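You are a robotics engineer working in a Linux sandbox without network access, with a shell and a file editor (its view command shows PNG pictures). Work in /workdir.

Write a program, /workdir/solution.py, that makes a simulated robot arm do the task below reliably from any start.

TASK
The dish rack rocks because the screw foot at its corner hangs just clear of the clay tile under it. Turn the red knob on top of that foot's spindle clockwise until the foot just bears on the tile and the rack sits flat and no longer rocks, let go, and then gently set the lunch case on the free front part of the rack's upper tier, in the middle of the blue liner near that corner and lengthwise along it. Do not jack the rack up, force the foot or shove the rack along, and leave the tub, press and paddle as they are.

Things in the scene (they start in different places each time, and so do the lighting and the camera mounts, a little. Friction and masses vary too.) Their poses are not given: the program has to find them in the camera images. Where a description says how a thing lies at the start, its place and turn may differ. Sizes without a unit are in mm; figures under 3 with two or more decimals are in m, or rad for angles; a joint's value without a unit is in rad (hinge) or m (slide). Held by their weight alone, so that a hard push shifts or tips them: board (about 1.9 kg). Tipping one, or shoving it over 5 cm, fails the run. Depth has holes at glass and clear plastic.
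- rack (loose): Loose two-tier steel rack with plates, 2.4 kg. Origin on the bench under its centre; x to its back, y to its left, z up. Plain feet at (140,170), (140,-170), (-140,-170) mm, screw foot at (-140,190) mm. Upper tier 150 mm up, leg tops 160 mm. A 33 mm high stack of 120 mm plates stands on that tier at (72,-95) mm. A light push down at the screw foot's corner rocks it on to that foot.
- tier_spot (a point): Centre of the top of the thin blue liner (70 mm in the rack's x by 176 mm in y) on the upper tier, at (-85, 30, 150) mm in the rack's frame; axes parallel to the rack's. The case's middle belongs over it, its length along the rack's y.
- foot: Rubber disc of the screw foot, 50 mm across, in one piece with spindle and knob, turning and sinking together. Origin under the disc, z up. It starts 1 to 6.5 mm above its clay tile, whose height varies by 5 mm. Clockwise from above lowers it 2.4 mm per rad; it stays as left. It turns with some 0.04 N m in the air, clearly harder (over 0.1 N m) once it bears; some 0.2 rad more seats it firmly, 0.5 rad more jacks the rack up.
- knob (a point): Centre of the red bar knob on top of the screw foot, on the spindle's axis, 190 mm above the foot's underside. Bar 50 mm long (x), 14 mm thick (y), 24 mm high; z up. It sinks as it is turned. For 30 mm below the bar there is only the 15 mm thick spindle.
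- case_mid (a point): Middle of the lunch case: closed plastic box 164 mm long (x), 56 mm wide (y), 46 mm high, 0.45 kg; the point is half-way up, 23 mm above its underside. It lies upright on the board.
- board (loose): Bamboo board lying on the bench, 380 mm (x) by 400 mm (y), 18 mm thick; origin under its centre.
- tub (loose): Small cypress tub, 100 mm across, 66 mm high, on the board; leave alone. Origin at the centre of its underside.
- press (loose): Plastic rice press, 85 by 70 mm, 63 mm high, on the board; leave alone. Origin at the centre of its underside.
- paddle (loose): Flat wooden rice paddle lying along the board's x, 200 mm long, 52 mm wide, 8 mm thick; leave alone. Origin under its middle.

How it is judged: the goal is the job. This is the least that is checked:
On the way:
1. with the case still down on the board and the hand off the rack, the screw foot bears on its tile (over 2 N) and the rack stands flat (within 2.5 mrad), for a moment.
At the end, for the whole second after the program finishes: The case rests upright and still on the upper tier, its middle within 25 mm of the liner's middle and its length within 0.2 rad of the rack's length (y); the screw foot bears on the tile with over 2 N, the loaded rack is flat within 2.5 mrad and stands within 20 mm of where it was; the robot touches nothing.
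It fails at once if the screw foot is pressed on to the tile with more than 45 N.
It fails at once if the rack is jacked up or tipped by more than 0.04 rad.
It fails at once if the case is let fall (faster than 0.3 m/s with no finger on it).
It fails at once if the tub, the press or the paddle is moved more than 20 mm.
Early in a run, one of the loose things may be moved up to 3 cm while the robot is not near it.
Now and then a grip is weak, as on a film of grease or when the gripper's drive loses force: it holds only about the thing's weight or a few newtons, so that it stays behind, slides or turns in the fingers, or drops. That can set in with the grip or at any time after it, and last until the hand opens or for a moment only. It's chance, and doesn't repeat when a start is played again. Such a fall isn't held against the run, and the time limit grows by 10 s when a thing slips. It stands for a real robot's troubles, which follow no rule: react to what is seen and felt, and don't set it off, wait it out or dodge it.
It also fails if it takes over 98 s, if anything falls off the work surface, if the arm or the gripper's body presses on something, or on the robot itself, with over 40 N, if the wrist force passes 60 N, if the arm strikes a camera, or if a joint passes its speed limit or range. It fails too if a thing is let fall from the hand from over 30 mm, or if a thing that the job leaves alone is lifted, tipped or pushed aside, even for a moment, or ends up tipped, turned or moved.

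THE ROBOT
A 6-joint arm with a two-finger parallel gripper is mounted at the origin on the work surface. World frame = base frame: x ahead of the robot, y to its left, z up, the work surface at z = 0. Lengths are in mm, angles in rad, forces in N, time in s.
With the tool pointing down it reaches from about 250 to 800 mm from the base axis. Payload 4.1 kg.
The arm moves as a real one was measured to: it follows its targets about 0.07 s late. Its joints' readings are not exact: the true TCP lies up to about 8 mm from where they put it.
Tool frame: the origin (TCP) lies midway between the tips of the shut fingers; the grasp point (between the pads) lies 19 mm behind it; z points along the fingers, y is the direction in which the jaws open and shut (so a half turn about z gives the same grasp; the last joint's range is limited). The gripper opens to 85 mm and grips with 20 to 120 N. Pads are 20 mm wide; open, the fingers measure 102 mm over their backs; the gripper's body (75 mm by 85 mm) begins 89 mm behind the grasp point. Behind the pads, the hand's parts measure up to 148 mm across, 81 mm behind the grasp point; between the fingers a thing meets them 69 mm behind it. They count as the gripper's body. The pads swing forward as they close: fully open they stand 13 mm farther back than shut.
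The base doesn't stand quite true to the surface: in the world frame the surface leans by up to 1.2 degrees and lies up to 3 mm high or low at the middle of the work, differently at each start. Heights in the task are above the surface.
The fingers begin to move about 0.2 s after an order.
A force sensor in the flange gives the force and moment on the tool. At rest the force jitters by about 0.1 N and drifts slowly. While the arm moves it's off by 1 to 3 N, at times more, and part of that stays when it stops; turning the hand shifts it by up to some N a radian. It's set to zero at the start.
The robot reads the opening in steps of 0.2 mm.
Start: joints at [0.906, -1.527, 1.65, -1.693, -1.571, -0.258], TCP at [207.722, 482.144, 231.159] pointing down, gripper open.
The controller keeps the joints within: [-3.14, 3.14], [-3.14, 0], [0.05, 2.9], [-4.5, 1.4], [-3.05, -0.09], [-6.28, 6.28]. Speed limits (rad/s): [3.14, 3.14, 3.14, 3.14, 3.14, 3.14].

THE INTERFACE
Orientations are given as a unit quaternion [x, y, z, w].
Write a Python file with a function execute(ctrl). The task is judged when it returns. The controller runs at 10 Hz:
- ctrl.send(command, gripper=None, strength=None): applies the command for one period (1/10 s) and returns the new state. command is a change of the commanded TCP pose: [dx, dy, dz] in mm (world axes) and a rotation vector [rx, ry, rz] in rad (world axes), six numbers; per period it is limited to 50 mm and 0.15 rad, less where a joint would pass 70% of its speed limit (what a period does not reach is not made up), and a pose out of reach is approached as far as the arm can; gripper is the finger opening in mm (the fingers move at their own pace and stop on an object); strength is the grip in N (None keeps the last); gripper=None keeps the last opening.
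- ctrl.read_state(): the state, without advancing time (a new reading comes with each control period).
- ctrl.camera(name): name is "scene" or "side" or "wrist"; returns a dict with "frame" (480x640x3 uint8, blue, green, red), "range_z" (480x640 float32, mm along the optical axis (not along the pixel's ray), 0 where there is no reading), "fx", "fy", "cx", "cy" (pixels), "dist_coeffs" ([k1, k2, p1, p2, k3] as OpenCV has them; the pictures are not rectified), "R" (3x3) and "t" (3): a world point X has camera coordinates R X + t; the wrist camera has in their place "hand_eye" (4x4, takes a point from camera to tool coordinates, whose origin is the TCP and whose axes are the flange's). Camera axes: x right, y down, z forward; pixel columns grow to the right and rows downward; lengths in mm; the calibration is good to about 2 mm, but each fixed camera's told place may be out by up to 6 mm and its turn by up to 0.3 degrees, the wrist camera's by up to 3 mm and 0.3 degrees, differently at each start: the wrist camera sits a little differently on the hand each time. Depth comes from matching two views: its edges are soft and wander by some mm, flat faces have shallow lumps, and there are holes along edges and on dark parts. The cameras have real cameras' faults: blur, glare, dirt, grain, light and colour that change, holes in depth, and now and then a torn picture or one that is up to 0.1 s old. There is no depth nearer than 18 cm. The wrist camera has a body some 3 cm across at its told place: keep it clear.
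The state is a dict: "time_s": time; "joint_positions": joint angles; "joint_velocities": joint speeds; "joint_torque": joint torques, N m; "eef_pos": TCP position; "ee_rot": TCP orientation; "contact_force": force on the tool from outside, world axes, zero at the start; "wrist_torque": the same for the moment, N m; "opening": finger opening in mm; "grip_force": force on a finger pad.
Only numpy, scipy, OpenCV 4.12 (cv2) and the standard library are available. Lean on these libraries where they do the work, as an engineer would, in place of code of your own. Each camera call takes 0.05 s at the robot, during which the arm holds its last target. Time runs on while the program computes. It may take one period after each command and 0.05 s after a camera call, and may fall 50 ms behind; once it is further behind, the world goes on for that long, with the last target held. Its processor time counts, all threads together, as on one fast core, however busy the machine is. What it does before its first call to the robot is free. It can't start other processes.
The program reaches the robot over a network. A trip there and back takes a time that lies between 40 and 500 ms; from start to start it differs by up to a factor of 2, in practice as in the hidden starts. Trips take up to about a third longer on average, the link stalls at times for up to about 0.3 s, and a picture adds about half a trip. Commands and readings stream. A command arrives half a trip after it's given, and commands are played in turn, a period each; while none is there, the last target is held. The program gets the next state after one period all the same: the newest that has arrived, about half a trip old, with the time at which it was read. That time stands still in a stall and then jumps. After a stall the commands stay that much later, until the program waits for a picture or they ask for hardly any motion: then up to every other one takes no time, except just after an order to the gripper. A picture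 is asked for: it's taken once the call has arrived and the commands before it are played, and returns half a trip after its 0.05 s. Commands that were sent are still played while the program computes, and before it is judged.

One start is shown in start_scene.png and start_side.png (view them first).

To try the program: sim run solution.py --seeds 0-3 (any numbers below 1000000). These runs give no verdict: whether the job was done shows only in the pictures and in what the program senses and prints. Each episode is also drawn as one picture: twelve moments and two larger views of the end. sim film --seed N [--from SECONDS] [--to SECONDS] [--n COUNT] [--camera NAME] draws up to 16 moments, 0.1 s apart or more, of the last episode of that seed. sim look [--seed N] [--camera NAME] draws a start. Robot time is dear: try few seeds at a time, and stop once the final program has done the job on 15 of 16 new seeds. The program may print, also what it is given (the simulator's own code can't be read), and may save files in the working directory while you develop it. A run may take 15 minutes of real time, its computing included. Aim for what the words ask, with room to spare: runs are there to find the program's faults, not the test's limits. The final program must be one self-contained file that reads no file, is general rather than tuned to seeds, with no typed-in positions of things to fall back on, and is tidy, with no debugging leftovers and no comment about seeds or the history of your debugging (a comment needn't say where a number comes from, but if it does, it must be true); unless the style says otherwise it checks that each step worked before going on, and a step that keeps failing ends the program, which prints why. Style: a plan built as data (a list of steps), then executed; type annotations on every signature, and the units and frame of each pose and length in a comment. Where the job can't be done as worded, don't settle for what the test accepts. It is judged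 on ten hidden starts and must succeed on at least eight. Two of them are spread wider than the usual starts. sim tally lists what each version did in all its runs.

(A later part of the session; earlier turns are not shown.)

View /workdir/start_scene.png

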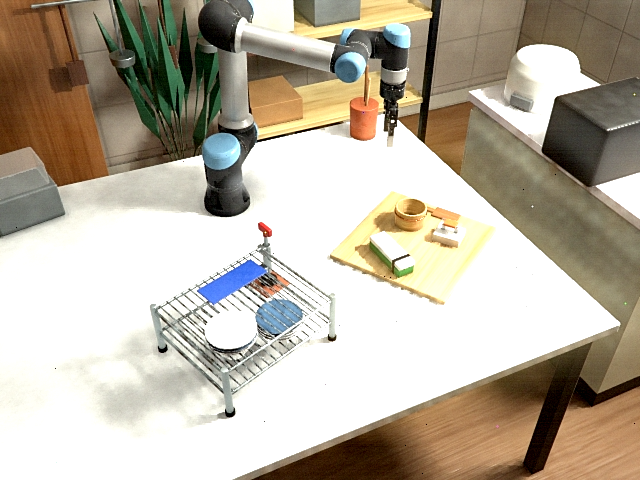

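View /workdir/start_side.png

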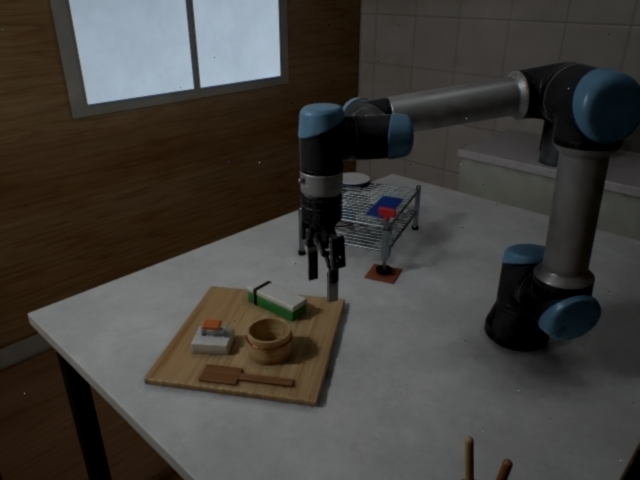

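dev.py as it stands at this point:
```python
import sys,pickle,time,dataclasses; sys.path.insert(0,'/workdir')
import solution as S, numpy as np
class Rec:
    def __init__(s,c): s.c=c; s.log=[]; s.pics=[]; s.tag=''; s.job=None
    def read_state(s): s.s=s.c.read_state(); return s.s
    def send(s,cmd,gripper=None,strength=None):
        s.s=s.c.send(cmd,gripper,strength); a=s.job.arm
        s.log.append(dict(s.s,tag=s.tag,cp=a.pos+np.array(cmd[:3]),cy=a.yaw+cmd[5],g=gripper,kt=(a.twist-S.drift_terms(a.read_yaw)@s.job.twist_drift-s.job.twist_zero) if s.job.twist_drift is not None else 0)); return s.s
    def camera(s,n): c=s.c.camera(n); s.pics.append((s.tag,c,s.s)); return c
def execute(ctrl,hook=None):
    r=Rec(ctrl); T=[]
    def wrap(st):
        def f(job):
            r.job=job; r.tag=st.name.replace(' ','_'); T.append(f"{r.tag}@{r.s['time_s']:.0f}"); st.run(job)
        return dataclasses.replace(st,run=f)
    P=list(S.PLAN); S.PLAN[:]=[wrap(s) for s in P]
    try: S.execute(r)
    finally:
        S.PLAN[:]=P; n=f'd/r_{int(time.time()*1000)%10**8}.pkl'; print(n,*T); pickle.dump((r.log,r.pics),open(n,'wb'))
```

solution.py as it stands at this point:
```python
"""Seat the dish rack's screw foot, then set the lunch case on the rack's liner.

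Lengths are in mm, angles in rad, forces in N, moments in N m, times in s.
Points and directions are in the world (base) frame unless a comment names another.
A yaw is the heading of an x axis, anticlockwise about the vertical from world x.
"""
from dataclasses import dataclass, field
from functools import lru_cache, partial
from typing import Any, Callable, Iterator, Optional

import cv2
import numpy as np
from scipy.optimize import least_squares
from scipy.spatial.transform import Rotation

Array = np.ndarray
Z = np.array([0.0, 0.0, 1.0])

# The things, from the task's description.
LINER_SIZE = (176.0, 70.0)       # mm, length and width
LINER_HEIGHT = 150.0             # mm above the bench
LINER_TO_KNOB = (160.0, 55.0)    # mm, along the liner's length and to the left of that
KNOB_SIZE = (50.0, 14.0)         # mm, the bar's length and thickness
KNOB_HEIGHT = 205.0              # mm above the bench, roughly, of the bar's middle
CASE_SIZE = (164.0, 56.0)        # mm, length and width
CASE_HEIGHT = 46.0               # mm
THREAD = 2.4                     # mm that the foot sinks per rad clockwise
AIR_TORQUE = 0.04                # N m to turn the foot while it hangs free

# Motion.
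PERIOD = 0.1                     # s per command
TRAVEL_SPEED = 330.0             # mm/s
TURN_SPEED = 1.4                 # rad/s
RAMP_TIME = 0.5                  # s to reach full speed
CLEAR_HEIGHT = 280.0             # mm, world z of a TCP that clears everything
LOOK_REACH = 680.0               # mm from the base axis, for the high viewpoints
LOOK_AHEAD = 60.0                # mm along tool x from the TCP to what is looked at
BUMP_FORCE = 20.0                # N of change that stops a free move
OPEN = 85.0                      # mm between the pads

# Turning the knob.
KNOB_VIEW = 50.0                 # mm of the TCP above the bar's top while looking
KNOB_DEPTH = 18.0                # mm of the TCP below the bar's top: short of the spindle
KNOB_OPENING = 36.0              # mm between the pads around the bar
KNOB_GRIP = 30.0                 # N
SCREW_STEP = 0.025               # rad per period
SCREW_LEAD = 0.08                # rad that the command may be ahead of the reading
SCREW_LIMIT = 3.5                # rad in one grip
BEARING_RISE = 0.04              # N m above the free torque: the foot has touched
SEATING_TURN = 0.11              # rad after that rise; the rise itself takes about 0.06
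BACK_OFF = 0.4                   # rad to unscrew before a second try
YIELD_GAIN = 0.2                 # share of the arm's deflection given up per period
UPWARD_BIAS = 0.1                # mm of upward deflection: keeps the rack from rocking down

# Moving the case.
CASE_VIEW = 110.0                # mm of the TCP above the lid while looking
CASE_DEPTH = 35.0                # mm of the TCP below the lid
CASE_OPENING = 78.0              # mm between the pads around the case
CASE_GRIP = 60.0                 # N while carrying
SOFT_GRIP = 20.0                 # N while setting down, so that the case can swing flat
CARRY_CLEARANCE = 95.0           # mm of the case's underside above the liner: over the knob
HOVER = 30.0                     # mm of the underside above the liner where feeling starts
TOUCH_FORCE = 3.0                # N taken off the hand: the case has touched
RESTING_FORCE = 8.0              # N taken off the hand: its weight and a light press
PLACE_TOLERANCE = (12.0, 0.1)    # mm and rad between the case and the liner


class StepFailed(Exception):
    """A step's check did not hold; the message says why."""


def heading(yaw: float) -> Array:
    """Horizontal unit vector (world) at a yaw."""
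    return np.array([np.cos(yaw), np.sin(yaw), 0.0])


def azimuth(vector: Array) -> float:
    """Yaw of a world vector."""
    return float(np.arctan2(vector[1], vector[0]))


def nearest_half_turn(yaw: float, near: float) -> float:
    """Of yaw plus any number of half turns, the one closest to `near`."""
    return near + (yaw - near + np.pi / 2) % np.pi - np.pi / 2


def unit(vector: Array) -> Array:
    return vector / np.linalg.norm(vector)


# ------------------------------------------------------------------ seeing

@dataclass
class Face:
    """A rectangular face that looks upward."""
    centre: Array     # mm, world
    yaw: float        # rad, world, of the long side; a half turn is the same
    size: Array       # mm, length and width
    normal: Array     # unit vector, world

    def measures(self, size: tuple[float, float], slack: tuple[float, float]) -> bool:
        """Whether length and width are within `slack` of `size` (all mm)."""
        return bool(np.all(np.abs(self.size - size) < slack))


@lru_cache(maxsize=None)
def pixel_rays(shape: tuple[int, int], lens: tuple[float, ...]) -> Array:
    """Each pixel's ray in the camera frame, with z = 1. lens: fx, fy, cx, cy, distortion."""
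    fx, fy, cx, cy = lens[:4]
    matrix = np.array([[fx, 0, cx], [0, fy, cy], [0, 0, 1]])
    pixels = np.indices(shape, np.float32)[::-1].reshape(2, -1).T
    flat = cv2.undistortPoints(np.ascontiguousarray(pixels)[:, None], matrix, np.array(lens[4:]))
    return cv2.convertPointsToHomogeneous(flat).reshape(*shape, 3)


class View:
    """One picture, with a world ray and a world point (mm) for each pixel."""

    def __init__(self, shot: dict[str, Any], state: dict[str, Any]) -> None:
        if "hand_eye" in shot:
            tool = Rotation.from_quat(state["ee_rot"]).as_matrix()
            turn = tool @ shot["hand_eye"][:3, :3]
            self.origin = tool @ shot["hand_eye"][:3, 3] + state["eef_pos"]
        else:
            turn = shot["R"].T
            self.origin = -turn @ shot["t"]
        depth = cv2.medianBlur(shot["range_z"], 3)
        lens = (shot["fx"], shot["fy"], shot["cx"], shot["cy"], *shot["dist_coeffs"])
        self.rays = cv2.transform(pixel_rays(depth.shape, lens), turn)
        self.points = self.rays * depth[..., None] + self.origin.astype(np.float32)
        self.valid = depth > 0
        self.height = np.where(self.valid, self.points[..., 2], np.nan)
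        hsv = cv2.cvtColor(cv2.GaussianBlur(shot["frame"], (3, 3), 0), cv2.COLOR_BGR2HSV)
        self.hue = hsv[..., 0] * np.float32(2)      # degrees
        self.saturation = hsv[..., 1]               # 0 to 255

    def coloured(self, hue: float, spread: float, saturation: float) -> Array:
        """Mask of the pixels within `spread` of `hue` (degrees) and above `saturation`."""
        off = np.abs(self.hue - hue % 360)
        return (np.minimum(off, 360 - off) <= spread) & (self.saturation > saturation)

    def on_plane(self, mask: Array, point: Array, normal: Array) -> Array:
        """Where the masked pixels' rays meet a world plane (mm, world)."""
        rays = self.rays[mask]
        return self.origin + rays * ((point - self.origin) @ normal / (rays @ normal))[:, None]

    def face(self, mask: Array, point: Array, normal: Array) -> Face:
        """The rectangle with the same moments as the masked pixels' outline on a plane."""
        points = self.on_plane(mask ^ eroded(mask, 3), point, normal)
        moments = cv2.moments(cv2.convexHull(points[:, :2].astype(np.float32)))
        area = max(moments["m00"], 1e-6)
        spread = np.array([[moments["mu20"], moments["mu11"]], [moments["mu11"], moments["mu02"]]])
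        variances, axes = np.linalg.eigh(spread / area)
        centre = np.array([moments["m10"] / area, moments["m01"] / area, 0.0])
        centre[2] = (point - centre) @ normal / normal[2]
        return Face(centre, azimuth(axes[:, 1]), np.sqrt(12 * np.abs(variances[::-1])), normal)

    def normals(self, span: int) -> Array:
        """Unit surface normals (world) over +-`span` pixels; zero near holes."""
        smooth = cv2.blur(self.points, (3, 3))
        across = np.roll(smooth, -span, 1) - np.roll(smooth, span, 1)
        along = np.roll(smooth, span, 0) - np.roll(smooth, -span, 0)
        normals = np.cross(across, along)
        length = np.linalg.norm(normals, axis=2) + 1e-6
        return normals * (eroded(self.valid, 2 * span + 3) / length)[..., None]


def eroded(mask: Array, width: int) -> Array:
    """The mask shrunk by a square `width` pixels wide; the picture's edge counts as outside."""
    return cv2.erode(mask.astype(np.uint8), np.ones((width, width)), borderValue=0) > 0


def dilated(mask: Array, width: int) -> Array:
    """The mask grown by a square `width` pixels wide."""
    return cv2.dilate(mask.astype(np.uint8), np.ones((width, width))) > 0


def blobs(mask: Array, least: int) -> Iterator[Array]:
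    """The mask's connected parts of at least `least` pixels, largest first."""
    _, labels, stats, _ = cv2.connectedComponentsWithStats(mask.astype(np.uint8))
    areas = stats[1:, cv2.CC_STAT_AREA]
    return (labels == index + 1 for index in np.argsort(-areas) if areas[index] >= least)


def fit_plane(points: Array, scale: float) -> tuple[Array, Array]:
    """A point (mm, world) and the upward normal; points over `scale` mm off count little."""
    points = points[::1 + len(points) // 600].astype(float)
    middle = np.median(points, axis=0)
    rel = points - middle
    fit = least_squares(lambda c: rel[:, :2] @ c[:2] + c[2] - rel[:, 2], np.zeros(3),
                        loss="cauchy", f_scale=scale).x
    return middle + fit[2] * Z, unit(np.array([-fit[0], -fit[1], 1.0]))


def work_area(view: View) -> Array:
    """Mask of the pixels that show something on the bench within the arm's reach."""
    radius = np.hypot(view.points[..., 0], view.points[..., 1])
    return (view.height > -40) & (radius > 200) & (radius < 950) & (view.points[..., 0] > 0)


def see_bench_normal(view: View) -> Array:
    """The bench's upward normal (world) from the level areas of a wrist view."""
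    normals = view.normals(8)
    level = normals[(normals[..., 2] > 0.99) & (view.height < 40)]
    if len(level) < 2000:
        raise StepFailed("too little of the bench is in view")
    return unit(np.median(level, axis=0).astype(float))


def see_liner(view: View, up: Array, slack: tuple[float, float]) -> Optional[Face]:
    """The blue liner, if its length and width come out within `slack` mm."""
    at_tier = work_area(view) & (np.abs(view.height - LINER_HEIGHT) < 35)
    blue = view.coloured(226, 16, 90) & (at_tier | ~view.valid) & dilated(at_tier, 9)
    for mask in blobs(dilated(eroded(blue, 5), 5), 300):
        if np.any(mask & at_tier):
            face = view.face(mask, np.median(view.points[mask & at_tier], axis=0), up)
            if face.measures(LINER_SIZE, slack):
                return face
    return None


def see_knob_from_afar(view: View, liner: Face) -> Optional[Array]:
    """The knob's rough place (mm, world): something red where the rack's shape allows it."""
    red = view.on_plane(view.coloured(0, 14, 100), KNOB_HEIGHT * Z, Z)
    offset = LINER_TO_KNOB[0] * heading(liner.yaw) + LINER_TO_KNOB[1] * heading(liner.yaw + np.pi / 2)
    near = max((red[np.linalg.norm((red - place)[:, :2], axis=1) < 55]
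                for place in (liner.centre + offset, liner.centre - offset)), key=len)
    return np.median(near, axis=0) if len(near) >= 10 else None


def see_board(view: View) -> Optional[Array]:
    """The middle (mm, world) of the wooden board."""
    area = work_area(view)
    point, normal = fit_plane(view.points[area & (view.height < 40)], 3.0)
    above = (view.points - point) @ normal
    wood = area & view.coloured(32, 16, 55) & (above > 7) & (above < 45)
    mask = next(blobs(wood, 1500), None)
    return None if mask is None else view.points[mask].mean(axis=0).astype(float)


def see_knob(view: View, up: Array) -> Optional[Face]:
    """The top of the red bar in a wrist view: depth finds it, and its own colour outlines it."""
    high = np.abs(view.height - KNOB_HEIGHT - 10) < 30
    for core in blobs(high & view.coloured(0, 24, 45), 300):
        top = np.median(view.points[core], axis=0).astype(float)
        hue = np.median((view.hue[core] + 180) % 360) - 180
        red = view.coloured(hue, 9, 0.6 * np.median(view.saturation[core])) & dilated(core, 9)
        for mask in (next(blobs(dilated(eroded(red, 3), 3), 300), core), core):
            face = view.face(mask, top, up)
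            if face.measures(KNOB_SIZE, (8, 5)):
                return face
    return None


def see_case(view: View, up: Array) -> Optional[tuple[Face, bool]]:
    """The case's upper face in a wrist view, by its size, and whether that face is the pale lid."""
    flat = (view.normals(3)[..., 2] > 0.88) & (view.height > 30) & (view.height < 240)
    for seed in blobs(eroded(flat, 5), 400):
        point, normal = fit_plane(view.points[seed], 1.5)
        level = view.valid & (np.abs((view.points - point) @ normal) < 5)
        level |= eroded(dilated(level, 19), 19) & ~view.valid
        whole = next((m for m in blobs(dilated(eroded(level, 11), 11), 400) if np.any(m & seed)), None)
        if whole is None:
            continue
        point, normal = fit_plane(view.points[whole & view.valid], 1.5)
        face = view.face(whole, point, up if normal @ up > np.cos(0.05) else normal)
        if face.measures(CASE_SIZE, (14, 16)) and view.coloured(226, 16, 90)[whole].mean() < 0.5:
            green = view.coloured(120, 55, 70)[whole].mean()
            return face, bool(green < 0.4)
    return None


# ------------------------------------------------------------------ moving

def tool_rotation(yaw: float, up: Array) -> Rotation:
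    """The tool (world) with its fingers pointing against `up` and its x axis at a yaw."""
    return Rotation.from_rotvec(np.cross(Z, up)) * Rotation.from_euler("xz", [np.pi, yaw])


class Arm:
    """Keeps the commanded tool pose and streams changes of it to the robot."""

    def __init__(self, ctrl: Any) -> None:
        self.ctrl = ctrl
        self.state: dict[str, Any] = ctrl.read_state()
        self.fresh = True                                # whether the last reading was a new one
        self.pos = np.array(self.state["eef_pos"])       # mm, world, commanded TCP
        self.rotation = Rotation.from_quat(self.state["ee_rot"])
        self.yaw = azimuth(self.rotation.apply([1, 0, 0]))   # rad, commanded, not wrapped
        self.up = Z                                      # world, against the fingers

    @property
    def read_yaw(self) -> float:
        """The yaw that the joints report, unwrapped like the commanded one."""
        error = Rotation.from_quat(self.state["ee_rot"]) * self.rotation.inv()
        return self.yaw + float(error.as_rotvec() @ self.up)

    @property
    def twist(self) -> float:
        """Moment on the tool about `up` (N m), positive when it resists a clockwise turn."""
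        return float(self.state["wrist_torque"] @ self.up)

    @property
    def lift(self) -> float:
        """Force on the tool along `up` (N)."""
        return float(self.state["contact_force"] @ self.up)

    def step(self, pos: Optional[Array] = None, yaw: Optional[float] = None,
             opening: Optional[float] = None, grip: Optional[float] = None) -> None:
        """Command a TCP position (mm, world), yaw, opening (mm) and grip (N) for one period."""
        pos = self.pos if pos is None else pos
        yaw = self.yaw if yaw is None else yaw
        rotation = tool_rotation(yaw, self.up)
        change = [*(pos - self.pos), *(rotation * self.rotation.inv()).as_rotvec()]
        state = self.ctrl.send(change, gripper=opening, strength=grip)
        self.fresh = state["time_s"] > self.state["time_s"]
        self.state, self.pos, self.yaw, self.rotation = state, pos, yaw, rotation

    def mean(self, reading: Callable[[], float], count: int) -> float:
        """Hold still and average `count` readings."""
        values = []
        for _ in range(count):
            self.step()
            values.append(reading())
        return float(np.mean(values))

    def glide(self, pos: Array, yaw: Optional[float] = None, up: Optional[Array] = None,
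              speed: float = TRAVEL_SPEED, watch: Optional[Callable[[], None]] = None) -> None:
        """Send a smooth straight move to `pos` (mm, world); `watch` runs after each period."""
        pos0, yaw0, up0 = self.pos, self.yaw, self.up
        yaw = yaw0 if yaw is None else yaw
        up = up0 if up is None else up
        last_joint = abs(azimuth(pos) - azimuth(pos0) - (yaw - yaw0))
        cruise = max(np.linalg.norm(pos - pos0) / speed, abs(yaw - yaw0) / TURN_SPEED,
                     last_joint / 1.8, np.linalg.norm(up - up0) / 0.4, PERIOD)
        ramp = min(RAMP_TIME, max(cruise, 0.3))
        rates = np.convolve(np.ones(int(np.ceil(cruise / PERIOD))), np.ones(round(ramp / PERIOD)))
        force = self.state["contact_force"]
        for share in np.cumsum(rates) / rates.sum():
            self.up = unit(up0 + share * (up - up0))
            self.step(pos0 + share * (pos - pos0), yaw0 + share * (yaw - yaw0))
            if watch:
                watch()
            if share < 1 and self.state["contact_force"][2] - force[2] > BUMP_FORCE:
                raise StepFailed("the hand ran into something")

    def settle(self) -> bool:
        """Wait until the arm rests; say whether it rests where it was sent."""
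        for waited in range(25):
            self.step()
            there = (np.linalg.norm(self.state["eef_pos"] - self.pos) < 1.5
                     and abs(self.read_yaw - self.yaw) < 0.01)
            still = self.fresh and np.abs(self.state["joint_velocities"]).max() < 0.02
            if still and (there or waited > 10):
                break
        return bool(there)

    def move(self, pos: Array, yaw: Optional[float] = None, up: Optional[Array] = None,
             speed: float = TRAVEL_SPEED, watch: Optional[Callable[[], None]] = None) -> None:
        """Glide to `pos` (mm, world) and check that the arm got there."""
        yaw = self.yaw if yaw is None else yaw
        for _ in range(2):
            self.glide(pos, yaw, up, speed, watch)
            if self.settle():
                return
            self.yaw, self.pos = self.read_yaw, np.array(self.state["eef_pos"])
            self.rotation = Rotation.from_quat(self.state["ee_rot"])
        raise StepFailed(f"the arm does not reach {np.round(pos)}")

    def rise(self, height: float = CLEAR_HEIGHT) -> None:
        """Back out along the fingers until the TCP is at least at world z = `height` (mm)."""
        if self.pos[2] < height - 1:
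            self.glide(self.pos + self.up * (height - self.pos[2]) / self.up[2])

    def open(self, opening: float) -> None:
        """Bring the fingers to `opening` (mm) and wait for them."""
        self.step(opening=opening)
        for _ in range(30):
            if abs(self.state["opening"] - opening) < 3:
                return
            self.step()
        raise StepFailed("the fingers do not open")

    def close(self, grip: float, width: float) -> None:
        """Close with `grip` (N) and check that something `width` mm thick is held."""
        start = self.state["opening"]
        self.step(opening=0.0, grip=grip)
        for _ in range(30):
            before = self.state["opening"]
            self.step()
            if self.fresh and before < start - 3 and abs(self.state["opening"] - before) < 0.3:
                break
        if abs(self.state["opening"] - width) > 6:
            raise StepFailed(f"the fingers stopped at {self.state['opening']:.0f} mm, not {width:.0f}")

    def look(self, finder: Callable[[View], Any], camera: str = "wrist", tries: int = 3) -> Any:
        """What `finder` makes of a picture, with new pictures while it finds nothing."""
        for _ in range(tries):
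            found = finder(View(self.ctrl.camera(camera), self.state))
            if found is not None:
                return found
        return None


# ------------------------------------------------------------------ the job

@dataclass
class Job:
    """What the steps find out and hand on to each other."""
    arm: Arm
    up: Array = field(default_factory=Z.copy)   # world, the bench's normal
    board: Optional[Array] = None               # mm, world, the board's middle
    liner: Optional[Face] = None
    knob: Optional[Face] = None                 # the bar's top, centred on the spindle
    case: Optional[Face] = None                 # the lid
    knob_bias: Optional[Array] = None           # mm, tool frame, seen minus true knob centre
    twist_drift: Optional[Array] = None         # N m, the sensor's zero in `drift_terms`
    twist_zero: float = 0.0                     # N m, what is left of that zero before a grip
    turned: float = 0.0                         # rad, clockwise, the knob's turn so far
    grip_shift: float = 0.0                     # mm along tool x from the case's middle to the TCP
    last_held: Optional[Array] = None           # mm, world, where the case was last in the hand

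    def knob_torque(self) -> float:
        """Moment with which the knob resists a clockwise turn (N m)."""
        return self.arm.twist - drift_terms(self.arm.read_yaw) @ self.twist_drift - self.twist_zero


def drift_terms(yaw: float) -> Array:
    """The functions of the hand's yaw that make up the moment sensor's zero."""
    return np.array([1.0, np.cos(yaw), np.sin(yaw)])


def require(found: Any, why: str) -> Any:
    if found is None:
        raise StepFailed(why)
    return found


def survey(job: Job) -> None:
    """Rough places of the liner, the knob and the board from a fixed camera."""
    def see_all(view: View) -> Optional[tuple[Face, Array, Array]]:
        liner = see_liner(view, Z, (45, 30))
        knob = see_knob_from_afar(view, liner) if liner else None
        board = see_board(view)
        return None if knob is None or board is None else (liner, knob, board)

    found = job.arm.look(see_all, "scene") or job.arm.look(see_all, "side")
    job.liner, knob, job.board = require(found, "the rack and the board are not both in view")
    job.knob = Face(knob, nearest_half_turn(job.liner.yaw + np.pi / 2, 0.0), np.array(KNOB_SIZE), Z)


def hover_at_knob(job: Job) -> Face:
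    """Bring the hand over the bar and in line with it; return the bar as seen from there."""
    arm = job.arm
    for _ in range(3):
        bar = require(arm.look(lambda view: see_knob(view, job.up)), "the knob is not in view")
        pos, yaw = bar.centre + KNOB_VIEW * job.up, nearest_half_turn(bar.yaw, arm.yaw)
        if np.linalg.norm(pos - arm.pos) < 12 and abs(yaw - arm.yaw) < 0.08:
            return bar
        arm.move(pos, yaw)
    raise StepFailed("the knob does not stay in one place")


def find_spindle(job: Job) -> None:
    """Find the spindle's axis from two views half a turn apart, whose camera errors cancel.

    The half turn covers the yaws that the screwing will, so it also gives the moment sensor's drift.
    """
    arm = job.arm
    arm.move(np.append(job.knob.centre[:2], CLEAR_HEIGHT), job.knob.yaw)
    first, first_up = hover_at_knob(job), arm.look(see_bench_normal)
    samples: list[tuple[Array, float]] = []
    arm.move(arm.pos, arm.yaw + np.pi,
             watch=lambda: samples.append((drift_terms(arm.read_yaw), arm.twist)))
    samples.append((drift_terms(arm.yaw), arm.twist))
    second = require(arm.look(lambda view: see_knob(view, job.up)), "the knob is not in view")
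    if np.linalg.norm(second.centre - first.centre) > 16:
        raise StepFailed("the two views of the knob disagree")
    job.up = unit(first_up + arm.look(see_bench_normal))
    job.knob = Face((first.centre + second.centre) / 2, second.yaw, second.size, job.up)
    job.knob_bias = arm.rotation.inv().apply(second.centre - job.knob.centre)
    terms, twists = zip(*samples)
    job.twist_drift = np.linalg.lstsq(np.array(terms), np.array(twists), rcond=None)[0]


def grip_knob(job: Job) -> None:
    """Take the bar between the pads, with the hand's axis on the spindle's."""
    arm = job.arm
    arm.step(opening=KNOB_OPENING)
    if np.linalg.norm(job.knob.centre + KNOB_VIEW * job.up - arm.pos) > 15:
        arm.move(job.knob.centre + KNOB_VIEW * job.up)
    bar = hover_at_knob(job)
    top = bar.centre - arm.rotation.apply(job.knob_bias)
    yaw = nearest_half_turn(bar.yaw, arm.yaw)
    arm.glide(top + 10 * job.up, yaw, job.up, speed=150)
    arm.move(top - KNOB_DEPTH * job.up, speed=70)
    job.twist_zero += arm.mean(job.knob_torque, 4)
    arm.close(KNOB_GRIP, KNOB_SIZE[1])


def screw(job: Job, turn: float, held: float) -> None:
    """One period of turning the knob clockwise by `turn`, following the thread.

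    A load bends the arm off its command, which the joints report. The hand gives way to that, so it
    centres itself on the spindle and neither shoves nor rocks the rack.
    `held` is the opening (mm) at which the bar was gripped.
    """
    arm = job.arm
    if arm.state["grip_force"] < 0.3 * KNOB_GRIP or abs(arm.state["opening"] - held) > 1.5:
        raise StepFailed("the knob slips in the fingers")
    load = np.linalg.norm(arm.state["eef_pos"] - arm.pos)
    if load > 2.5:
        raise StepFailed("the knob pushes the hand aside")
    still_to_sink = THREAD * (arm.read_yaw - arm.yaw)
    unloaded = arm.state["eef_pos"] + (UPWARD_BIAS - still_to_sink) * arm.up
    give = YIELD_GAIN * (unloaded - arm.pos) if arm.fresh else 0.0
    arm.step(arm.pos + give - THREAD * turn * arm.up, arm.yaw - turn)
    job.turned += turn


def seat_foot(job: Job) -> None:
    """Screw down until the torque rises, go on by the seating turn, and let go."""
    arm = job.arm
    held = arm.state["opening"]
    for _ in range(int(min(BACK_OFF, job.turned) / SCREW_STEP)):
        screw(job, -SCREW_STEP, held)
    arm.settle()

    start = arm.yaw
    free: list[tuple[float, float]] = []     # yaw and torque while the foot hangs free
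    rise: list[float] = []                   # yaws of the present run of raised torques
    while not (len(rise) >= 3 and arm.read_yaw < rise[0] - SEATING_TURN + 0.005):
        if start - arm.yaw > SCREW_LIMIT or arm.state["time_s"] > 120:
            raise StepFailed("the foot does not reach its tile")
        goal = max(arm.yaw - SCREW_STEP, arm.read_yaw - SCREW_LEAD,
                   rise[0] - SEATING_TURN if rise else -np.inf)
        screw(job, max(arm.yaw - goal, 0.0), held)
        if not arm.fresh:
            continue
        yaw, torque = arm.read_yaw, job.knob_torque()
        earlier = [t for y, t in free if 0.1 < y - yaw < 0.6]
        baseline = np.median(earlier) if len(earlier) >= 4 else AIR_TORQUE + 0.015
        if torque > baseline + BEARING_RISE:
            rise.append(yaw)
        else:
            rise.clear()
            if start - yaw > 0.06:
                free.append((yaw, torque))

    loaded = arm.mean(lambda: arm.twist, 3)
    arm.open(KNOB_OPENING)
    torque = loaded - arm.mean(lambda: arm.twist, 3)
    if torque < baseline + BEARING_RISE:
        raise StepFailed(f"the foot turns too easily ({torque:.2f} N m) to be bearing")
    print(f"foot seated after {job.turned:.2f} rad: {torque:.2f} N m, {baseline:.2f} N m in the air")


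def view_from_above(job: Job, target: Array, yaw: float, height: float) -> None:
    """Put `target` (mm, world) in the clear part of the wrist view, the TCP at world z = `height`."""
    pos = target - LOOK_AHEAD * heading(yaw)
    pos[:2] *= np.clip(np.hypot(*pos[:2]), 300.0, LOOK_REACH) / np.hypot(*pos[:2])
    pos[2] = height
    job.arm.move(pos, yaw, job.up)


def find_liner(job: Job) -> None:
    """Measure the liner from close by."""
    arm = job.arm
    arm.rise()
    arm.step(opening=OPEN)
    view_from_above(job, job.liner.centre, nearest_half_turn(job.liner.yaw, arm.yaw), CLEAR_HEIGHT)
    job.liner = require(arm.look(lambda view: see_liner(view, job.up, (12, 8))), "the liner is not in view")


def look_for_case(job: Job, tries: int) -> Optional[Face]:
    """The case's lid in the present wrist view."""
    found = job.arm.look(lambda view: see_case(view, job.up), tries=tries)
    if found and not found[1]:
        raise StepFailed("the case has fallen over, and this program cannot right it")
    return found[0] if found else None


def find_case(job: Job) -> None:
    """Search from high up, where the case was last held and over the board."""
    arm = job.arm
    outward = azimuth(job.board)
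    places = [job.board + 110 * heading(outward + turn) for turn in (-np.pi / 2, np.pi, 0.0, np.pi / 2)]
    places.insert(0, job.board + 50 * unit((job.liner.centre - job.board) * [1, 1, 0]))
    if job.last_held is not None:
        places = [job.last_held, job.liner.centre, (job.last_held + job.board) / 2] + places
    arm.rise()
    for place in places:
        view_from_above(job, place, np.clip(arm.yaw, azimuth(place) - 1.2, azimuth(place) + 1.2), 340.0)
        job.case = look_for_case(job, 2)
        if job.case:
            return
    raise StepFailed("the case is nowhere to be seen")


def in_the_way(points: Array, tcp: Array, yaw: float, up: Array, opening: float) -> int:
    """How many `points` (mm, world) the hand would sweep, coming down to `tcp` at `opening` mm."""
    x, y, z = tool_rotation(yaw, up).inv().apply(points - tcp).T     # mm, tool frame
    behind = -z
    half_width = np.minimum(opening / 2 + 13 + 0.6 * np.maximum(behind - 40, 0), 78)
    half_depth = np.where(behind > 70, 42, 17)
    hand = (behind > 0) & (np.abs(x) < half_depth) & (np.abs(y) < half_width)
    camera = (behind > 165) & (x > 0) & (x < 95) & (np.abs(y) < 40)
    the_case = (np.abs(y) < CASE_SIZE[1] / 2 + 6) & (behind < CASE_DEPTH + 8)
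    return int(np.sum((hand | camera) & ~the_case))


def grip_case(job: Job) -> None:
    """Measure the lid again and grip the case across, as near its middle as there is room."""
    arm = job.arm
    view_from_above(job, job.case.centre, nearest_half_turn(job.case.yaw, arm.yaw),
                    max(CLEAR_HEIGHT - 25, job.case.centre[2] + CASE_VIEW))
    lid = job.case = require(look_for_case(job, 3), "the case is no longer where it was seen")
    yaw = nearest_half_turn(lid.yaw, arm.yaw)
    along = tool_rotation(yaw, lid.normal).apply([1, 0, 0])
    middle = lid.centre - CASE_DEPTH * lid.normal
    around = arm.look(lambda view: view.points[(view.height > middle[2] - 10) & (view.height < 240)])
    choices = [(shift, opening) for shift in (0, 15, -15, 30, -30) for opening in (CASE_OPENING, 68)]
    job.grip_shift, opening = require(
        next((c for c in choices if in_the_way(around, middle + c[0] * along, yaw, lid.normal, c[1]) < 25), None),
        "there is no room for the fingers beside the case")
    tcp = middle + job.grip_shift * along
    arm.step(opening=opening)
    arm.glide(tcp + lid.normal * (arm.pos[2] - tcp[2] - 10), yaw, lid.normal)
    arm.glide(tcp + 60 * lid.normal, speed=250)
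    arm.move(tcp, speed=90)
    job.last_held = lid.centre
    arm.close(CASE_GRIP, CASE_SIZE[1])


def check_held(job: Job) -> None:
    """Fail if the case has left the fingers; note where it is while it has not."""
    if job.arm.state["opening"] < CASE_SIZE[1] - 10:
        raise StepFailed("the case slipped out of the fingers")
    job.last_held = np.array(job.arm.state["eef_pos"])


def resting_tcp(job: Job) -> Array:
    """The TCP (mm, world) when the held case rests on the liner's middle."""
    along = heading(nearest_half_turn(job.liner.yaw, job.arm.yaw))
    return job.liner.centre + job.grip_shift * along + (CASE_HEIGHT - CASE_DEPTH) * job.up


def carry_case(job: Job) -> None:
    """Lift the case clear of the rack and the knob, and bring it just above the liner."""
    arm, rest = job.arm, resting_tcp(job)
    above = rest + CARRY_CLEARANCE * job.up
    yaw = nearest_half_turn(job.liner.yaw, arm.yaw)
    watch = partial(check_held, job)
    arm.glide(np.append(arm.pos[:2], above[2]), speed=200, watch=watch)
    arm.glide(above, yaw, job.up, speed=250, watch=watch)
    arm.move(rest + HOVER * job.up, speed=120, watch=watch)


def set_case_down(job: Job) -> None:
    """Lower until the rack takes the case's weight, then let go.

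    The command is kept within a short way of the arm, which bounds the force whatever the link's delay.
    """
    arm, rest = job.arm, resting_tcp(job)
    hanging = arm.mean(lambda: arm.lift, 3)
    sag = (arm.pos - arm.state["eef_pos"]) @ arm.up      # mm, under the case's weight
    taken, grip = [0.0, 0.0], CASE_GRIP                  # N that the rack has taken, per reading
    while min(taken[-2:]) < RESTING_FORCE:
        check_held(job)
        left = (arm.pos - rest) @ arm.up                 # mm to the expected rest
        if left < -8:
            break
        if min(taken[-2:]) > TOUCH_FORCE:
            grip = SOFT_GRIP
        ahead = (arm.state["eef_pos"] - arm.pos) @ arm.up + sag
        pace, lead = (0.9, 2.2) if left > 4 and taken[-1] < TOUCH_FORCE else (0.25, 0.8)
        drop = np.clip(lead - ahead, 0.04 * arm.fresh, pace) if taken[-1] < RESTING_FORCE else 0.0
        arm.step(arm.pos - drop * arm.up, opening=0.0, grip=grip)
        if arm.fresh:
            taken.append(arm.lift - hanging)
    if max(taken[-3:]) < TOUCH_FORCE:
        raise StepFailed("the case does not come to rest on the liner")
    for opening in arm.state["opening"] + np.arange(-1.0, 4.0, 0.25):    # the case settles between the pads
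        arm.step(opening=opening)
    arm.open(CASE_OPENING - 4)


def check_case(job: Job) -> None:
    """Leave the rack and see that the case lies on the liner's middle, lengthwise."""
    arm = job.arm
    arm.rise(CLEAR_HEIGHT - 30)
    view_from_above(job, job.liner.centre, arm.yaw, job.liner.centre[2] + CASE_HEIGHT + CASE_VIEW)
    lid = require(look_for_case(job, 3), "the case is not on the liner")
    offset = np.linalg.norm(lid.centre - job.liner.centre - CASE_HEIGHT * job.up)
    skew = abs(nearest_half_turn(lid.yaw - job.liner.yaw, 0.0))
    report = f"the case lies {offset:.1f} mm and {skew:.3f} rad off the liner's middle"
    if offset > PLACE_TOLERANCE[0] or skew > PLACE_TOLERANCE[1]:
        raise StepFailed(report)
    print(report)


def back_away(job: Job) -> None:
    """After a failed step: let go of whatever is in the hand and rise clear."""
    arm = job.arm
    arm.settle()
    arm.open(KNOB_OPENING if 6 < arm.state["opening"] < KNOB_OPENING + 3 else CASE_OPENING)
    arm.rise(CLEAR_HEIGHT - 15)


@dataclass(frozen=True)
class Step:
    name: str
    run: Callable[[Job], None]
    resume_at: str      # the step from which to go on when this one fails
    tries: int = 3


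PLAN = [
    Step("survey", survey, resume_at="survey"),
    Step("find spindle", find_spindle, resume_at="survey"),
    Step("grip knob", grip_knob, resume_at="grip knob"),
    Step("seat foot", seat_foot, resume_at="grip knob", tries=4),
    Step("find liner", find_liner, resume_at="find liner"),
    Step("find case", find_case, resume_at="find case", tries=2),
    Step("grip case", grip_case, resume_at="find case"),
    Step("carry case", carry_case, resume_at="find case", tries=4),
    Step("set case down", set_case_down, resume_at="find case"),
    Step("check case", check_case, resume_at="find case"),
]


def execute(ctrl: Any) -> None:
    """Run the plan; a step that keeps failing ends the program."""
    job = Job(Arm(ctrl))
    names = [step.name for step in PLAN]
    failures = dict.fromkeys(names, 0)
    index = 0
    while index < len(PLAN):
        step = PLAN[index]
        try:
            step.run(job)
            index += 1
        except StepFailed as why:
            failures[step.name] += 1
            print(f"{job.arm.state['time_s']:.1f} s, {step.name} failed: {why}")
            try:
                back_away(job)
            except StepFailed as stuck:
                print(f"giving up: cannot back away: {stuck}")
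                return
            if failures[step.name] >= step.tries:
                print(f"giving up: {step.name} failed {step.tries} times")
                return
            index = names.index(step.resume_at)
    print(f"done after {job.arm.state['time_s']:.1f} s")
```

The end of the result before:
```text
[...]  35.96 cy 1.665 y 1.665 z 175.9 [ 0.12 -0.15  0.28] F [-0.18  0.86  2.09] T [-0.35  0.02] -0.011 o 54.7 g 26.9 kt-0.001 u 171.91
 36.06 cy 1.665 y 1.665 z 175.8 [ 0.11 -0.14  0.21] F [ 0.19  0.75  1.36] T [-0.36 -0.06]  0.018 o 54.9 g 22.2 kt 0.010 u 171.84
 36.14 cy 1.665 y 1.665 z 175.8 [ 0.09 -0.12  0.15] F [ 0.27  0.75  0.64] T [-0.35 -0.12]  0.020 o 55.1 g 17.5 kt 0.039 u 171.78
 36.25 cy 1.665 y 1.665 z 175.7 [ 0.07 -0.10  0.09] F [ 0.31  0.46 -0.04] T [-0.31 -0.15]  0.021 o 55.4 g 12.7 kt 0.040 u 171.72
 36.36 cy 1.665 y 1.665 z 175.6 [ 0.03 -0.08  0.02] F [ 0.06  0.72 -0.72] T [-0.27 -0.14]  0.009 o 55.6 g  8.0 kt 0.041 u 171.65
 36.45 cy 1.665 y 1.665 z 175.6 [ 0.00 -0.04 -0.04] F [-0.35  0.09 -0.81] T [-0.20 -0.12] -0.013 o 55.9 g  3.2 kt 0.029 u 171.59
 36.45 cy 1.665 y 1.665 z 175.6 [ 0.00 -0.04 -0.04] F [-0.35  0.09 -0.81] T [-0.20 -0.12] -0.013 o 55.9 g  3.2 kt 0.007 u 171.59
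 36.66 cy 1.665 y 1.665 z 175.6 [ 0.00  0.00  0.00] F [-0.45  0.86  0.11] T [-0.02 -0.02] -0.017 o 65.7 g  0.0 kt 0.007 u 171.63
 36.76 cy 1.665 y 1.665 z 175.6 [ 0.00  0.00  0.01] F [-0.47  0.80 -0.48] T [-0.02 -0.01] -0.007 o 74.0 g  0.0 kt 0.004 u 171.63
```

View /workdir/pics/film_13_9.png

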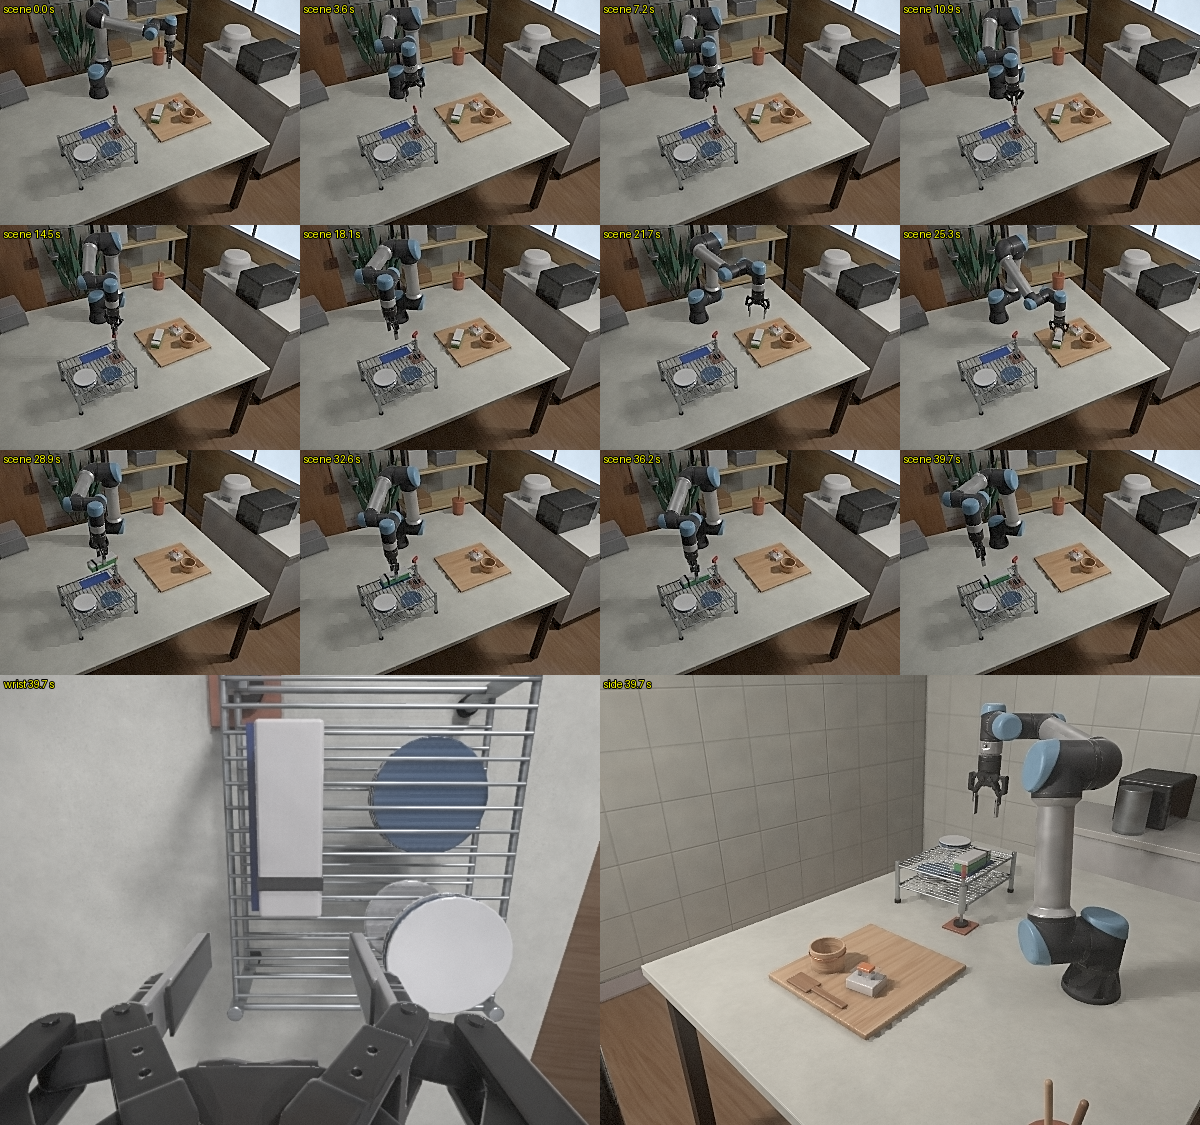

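```bash
cd /workdir; python3 - <<'E'
s=open('solution.py').read()
def rep(a,b):
    global s
    assert s.count(a)==1,a
    s=s.replace(a,b)
rep("SOFT_GRIP = 20.0                 # N while setting down, so that the case can swing flat\n","")
rep("RESTING_FORCE = 8.0 ","RESTING_FORCE = 7.5 ")
rep("OPEN = 85.0                      # mm between the pads\n","OPEN = 85.0                      # mm between the pads\nWEAK_GRIP = 10.0                 # N on a pad, below which a grip is not trusted\n")
rep('''not {width:.0f}")
''','''not {width:.0f}")
        if self.mean(lambda: self.state["grip_force"], 2) < WEAK_GRIP:
            raise StepFailed("the grip is weak")
''')
rep('< 0.3 * KNOB_GRIP or','< WEAK_GRIP or')
rep('''    load = np.linalg.norm(arm.state["eef_pos"] - arm.pos)
    if load > 2.5:''','''    if np.linalg.norm(arm.state["eef_pos"] - arm.pos) > 2.5:''')
a=s.index("def seat_foot("); b=s.index("def view_from_above(")
s=s[:a]+'''def screw_down(job: Job, held: float) -> float:
    """Turn until the torque rises, and on by the seating turn; return the torque in the air (N m)."""
    arm = job.arm
    start = arm.yaw
    free: list[tuple[float, float]] = []     # yaw and torque while the foot hangs free
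    rise: list[float] = []                   # yaws of the present run of raised torques
    for _ in range(SCREW_PERIODS):
        end = rise[0] - SEATING_TURN if rise else start - SCREW_LIMIT
        goal = max(arm.yaw - SCREW_STEP, arm.read_yaw - SCREW_LEAD, end)
        screw(job, max(arm.yaw - goal, 0.0), held)
        if not arm.fresh:
            continue
        yaw, torque = arm.read_yaw, job.knob_torque()
        earlier = [t for y, t in free if 0.1 < y - yaw < 0.6]
        in_air = float(np.median(earlier)) if len(earlier) >= 4 else AIR_TORQUE + 0.015
        if torque > in_air + BEARING_RISE:
            rise.append(yaw)
            if yaw < rise[0] - SEATING_TURN + 0.005:
                return in_air
        elif start - yaw > SCREW_LIMIT - 0.01:
            break
        else:
            rise.clear()
            if start - yaw > 0.06:
                free.append((yaw, torque))
    raise StepFailed("the foot does not reach its tile")


def seat_foot(job: Job) -> None:
    """Screw the foot on to its tile and let go; the torque that letting go sheds shows that it bears."""
    arm = job.arm
    held = arm.state["opening"]
    for _ in range(int(min(BACK_OFF, job.turned) / SCREW_STEP)):
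        screw(job, -SCREW_STEP, held)
    arm.settle()
    in_air = screw_down(job, held)
    loaded = arm.mean(lambda: arm.twist, 3)
    arm.open(KNOB_OPENING)
    torque = loaded - arm.mean(lambda: arm.twist, 3)
    if torque < in_air + BEARING_RISE:
        raise StepFailed(f"the foot turns too easily ({torque:.2f} N m) to be bearing")
    print(f"foot seated after {job.turned:.2f} rad: {torque:.2f} N m, {in_air:.2f} N m in the air")


'''+s[b:]
rep("BEARING_RISE = 0.04 ","SCREW_PERIODS = 450              # periods in one grip\nBEARING_RISE = 0.04 ")
rep("SEATING_TURN = 0.11              # rad after that rise; the rise itself takes about 0.06","SEATING_TURN = 0.11              # rad after that rise, which itself takes a few hundredths")
rep('''    job.last_held = lid.centre
    arm.close(''','''    job.last_held, job.pick_pose = lid.centre, (tcp, yaw, lid.normal)
    arm.close(''')
rep("    last_held: Optional","    pick_pose: Optional[tuple[Array, float, Array]] = None   # TCP (mm), yaw and up, world\n    last_held: Optional")
a=s.index("def check_held("); b=s.index("def execute(")
s=s[:a]+'''def holds_case(arm: Arm) -> bool:
    return bool(abs(arm.state["opening"] - CASE_SIZE[1]) < 9)


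def check_held(job: Job) -> None:
    """Fail if the case has left the fingers; note where it is while it has not."""
    if not holds_case(job.arm):
        raise StepFailed("the case slipped out of the fingers")
    job.last_held = np.array(job.arm.state["eef_pos"])


def check_firm(job: Job) -> None:
    """Fail also on a grip that has lost its force."""
    check_held(job)
    if job.arm.state["grip_force"] < WEAK_GRIP:
        raise StepFailed("the grip on the case has gone weak")


def resting_tcp(job: Job) -> Array:
    """The TCP (mm, world) when the held case rests on the liner's middle."""
    along = heading(nearest_half_turn(job.liner.yaw, job.arm.yaw))
    return job.liner.centre + job.grip_shift * along + (CASE_HEIGHT - CASE_DEPTH) * job.up


def lift_case(job: Job) -> None:
    """Lift the case straight up until it clears the rack and the knob."""
    height = resting_tcp(job)[2] + CARRY_CLEARANCE
    job.arm.glide(np.append(job.arm.pos[:2], height), speed=200, watch=partial(check_firm, job))


def carry_case(job: Job) -> None:
    """Bring the case just above the liner, lengthwise."""
    arm, rest, watch = job.arm, resting_tcp(job), partial(check_held, job)
    arm.glide(rest + CARRY_CLEARANCE * job.up, nearest_half_turn(job.liner.yaw, arm.yaw), job.up, 250, watch)
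    arm.move(rest + HOVER * job.up, speed=120, watch=watch)


def lower_and_release(job: Job, rest: Array) -> None:
    """Lower the case until its weight is taken, expected with the TCP at `rest` (mm, world); let go.

    The command is kept within a short way of the arm, which bounds the force whatever the link's delay.
    """
    arm = job.arm
    hanging = arm.mean(lambda: arm.lift, 3)
    sag = (arm.pos - arm.state["eef_pos"]) @ arm.up      # mm, under the case's weight
    taken = [0.0, 0.0]                                   # N taken off the hand, per reading
    while min(taken[-2:]) < RESTING_FORCE and (left := (arm.pos - rest) @ arm.up) > -8:
        check_held(job)
        ahead = (arm.state["eef_pos"] - arm.pos) @ arm.up + sag
        pace, lead = (0.8, 2.0) if left > 4 and taken[-1] < TOUCH_FORCE else (0.25, 0.8)   # mm
        drop = np.clip(lead - ahead, 0.04 * arm.fresh, pace) if taken[-1] < RESTING_FORCE else 0.0
        arm.step(arm.pos - drop * arm.up)
        if arm.fresh:
            taken.append(arm.lift - hanging)
    if max(taken[-3:]) < TOUCH_FORCE:
        raise StepFailed("the case does not come to rest")
    # The grip fades slowly, so that a case that hangs askew settles between the pads.
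    # The hand sinks meanwhile, because the pads swing back as they open.
    for opening in arm.state["opening"] + np.arange(0.0, 4.5, 0.25):
        arm.step(arm.pos - 0.04 * arm.up, opening=opening)
    arm.open(job.case_opening)


def set_case_down(job: Job) -> None:
    lower_and_release(job, resting_tcp(job))


def misplacement(job: Job) -> tuple[float, float]:
    """How far (mm) and how askew (rad) the case was last seen from its place on the liner."""
    offset = np.linalg.norm(job.case.centre - job.liner.centre - CASE_HEIGHT * job.up)
    return float(offset), abs(nearest_half_turn(job.case.yaw - job.liner.yaw, 0.0))


def case_in_place(job: Job) -> bool:
    return bool(np.all(np.less(misplacement(job), PLACE_TOLERANCE)))


def check_case(job: Job) -> None:
    """Leave the rack and see that the case lies on the liner's middle, lengthwise."""
    arm = job.arm
    arm.rise(CLEAR_HEIGHT - 30)
    view_from_above(job, job.liner.centre, nearest_half_turn(job.liner.yaw, arm.yaw),
                    job.liner.centre[2] + CASE_HEIGHT + CASE_VIEW)
    job.case = require(look_for_case(job, 3), "the case is not on the liner")
    report = "the case lies {:.1f} mm and {:.3f} rad off the liner's middle".format(*misplacement(job))
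    if not case_in_place(job):
        raise StepFailed(report)
    print(report)


def put_case_back(job: Job) -> None:
    """Return the held case to where it was picked up."""
    arm, watch = job.arm, partial(check_held, job)
    tcp, yaw, up = job.pick_pose
    if np.linalg.norm((arm.pos - tcp)[:2]) > 20:
        arm.rise(resting_tcp(job)[2] + CARRY_CLEARANCE)
        arm.glide(np.append(tcp[:2], arm.pos[2]), yaw, up, 250, watch)
    if (arm.pos - tcp) @ up > HOVER:
        arm.move(tcp + HOVER * up, speed=150, watch=watch)
    lower_and_release(job, tcp)


def back_away(job: Job) -> None:
    """After a failed step: put down or let go of what is in the hand, and rise clear."""
    arm = job.arm
    arm.settle()
    if job.pick_pose and holds_case(arm) and np.linalg.norm(arm.pos - job.pick_pose[0]) > 1:
        try:
            put_case_back(job)
        except StepFailed:
            if holds_case(arm) and np.linalg.norm(arm.pos - job.pick_pose[0]) > 10:
                raise
    arm.open(job.case_opening if job.pick_pose else KNOB_OPENING)
    arm.rise(CLEAR_HEIGHT - 15)


@dataclass(frozen=True)
class Step:
    name: str
    run: Callable[[Job], None]
    resume_at: str                                       # the step to go on from when this one fails
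    tries: int = 3
    needless_if: Optional[Callable[[Job], bool]] = None


PLAN = [
    Step("survey", survey, resume_at="survey"),
    Step("find spindle", find_spindle, resume_at="survey"),
    Step("grip knob", grip_knob, resume_at="grip knob", tries=4),
    Step("seat foot", seat_foot, resume_at="grip knob", tries=4),
    Step("find liner", find_liner, resume_at="find liner"),
    Step("find case", find_case, resume_at="find case", tries=2),
    Step("grip case", grip_case, resume_at="find case", tries=4, needless_if=case_in_place),
    Step("lift case", lift_case, resume_at="find case", needless_if=case_in_place),
    Step("carry case", carry_case, resume_at="find case", needless_if=case_in_place),
    Step("set case down", set_case_down, resume_at="find case", needless_if=case_in_place),
    Step("check case", check_case, resume_at="find case"),
]


'''+s[b:]
rep('''            step.run(job)
''','''            if not (step.needless_if and step.needless_if(job)):
                step.run(job)
''')
# the regrip's own measurement must not switch off the steps that follow it
rep("    lid = job.case = require(look_for_case(job, 3), \"the case is no longer","    lid = require(look_for_case(job, 3), \"the case is no longer")
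rep("    job.grip_shift, opening = require(","    job.grip_shift, job.case_opening = require(")
rep("    arm.step(opening=opening)\n    arm.glide(tcp","    arm.step(opening=job.case_opening)\n    arm.glide(tcp")
rep("    pick_pose: Optional","    case_opening: float = CASE_OPENING          # mm between the pads that has room beside the case\n    pick_pose: Optional")
rep('''    arm.rise()
    for place in places:''','''    arm.rise()
    arm.step(opening=OPEN)
    for place in places:''')
rep('''    arm = job.arm
    arm.move(np.append(job.knob''','''    arm = job.arm
    arm.step(opening=OPEN)
    arm.move(np.append(job.knob''')
open('solution.py','w').write(s)
E
cat > inj.py <<'E'
import sys; sys.path.insert(0,'/workdir')
import dev, solution as S, numpy as np
MODE=open('/workdir/mode').read().split()
class Inj(dev.Rec):
    done=set(); cnt=0
    def once(s,k):
        if k in MODE and k not in s.done: s.done.add(k); return True
    def send(s,cmd,gripper=None,strength=None):
        if s.tag=='lift_case' and s.once('behind'): gripper=70; s.cnt=9
        elif s.tag=='carry_case' and s.s['eef_pos'][2]>255 and np.linalg.norm(s.job.arm.pos-s.job.pick_pose[0])>300 and s.once('drop'): gripper=60; s.cnt=5
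        elif s.cnt:
            s.cnt-=1
            if not s.cnt: gripper=0
        st=super().send(cmd,gripper,strength)
        if s.tag=='seat_foot' and s.log[-1]['kt']>0.15 and s.once('knob'): st=dict(st,grip_force=3.)
        if s.tag=='lift_case' and st['eef_pos'][2]>90 and s.once('weak'): st=dict(st,grip_force=3.)
        if s.tag=='grip_case' and s.once('off'): s.true=s.job.liner.centre; s.job.liner.centre=s.true+np.array([14,-12,0])
        if s.tag=='check_case' and hasattr(s,'true'): s.job.liner.centre=s.true
        return st
dev.Rec=Inj
execute=dev.execute
E
echo knob weak > mode; sim run inj.py --seeds 10; echo behind off > mode; sim run inj.py --seeds 11;  echo drop > mode; sim run inj.py --seeds 12
```

```text
seed 10: ran (67.3 s)
  peaks (forces smoothed over 0.04 s; joint_speed as a share of its limit): {'wrist_N': 15.2, 'joint_speed': 0.47}
  printed:
    15.4 s, seat foot failed: the knob slips in the fingers
    foot seated after 1.21 rad: 0.22 N m, 0.04 N m in the air
    35.4 s, lift case failed: the grip on the case has gone weak
    the case lies 1.7 mm and 0.006 rad off the liner's middle
    done after 65.8 s
    d/r_18151657.pkl survey@0 find_spindle@0 grip_knob@7 seat_foot@10 grip_knob@17 seat_foot@20 find_liner@24 find_case@26 grip_case@29 lift_case@35 find_case@46 grip_case@47 lift_case@52 carry_case@53 set_case_down@57 check_case@64
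seed 10 drawn, picture: /workdir/pics/film_14_10.png
1 run
seed 11: ran (78.55 s)
  peaks (forces smoothed over 0.04 s; joint_speed as a share of its limit): {'wrist_N': 12.38, 'joint_speed': 0.57}
  printed:
    foot seated after 2.66 rad: 0.18 N m, 0.04 N m in the air
    34.6 s, lift case failed: the case slipped out of the fingers
    58.9 s, check case failed: the case lies 24.0 mm and 0.000 rad off the liner's middle
    the case lies 6.0 mm and 0.007 rad off the liner's middle
    done after 77.0 s
    d/r_18212847.pkl survey@0 find_spindle@0 grip_knob@7 seat_foot@10 find_liner@23 find_case@26 grip_case@28 lift_case@34 find_case@36 grip_case@38 lift_case@44 carry_case@46 set_case_down@49 check_case@58 find_case@59 grip_case@60 lift_case@65 carry_case@66 set_case_down@67 check_case@76
seed 11 drawn, picture: /workdir/pics/film_15_11.png
1 run
seed 12: ran (62.37 s, 0.06 s of it while the program computed)
  peaks (forces smoothed over 0.04 s; joint_speed as a share of its limit): {'wrist_N': 12.87, 'joint_speed': 0.43}
  printed:
    foot seated after 1.40 rad: 0.17 N m, 0.06 N m in the air
    30.5 s, carry case failed: the case slipped out of the fingers
    40.0 s, lift case failed: the case slipped out of the fingers
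    the case lies 3.4 mm and 0.006 rad off the liner's middle
    done after 60.7 s
    d/r_18267350.pkl survey@0 find_spindle@0 grip_knob@7 seat_foot@10 find_liner@17 find_case@19 grip_case@21 lift_case@27 carry_case@28 find_case@32 grip_case@34 lift_case@39 find_case@41 grip_case@43 lift_case@48 carry_case@49 set_case_down@51 check_case@59
seed 12 drawn, picture: /workdir/pics/film_16_12.png
1 run
```

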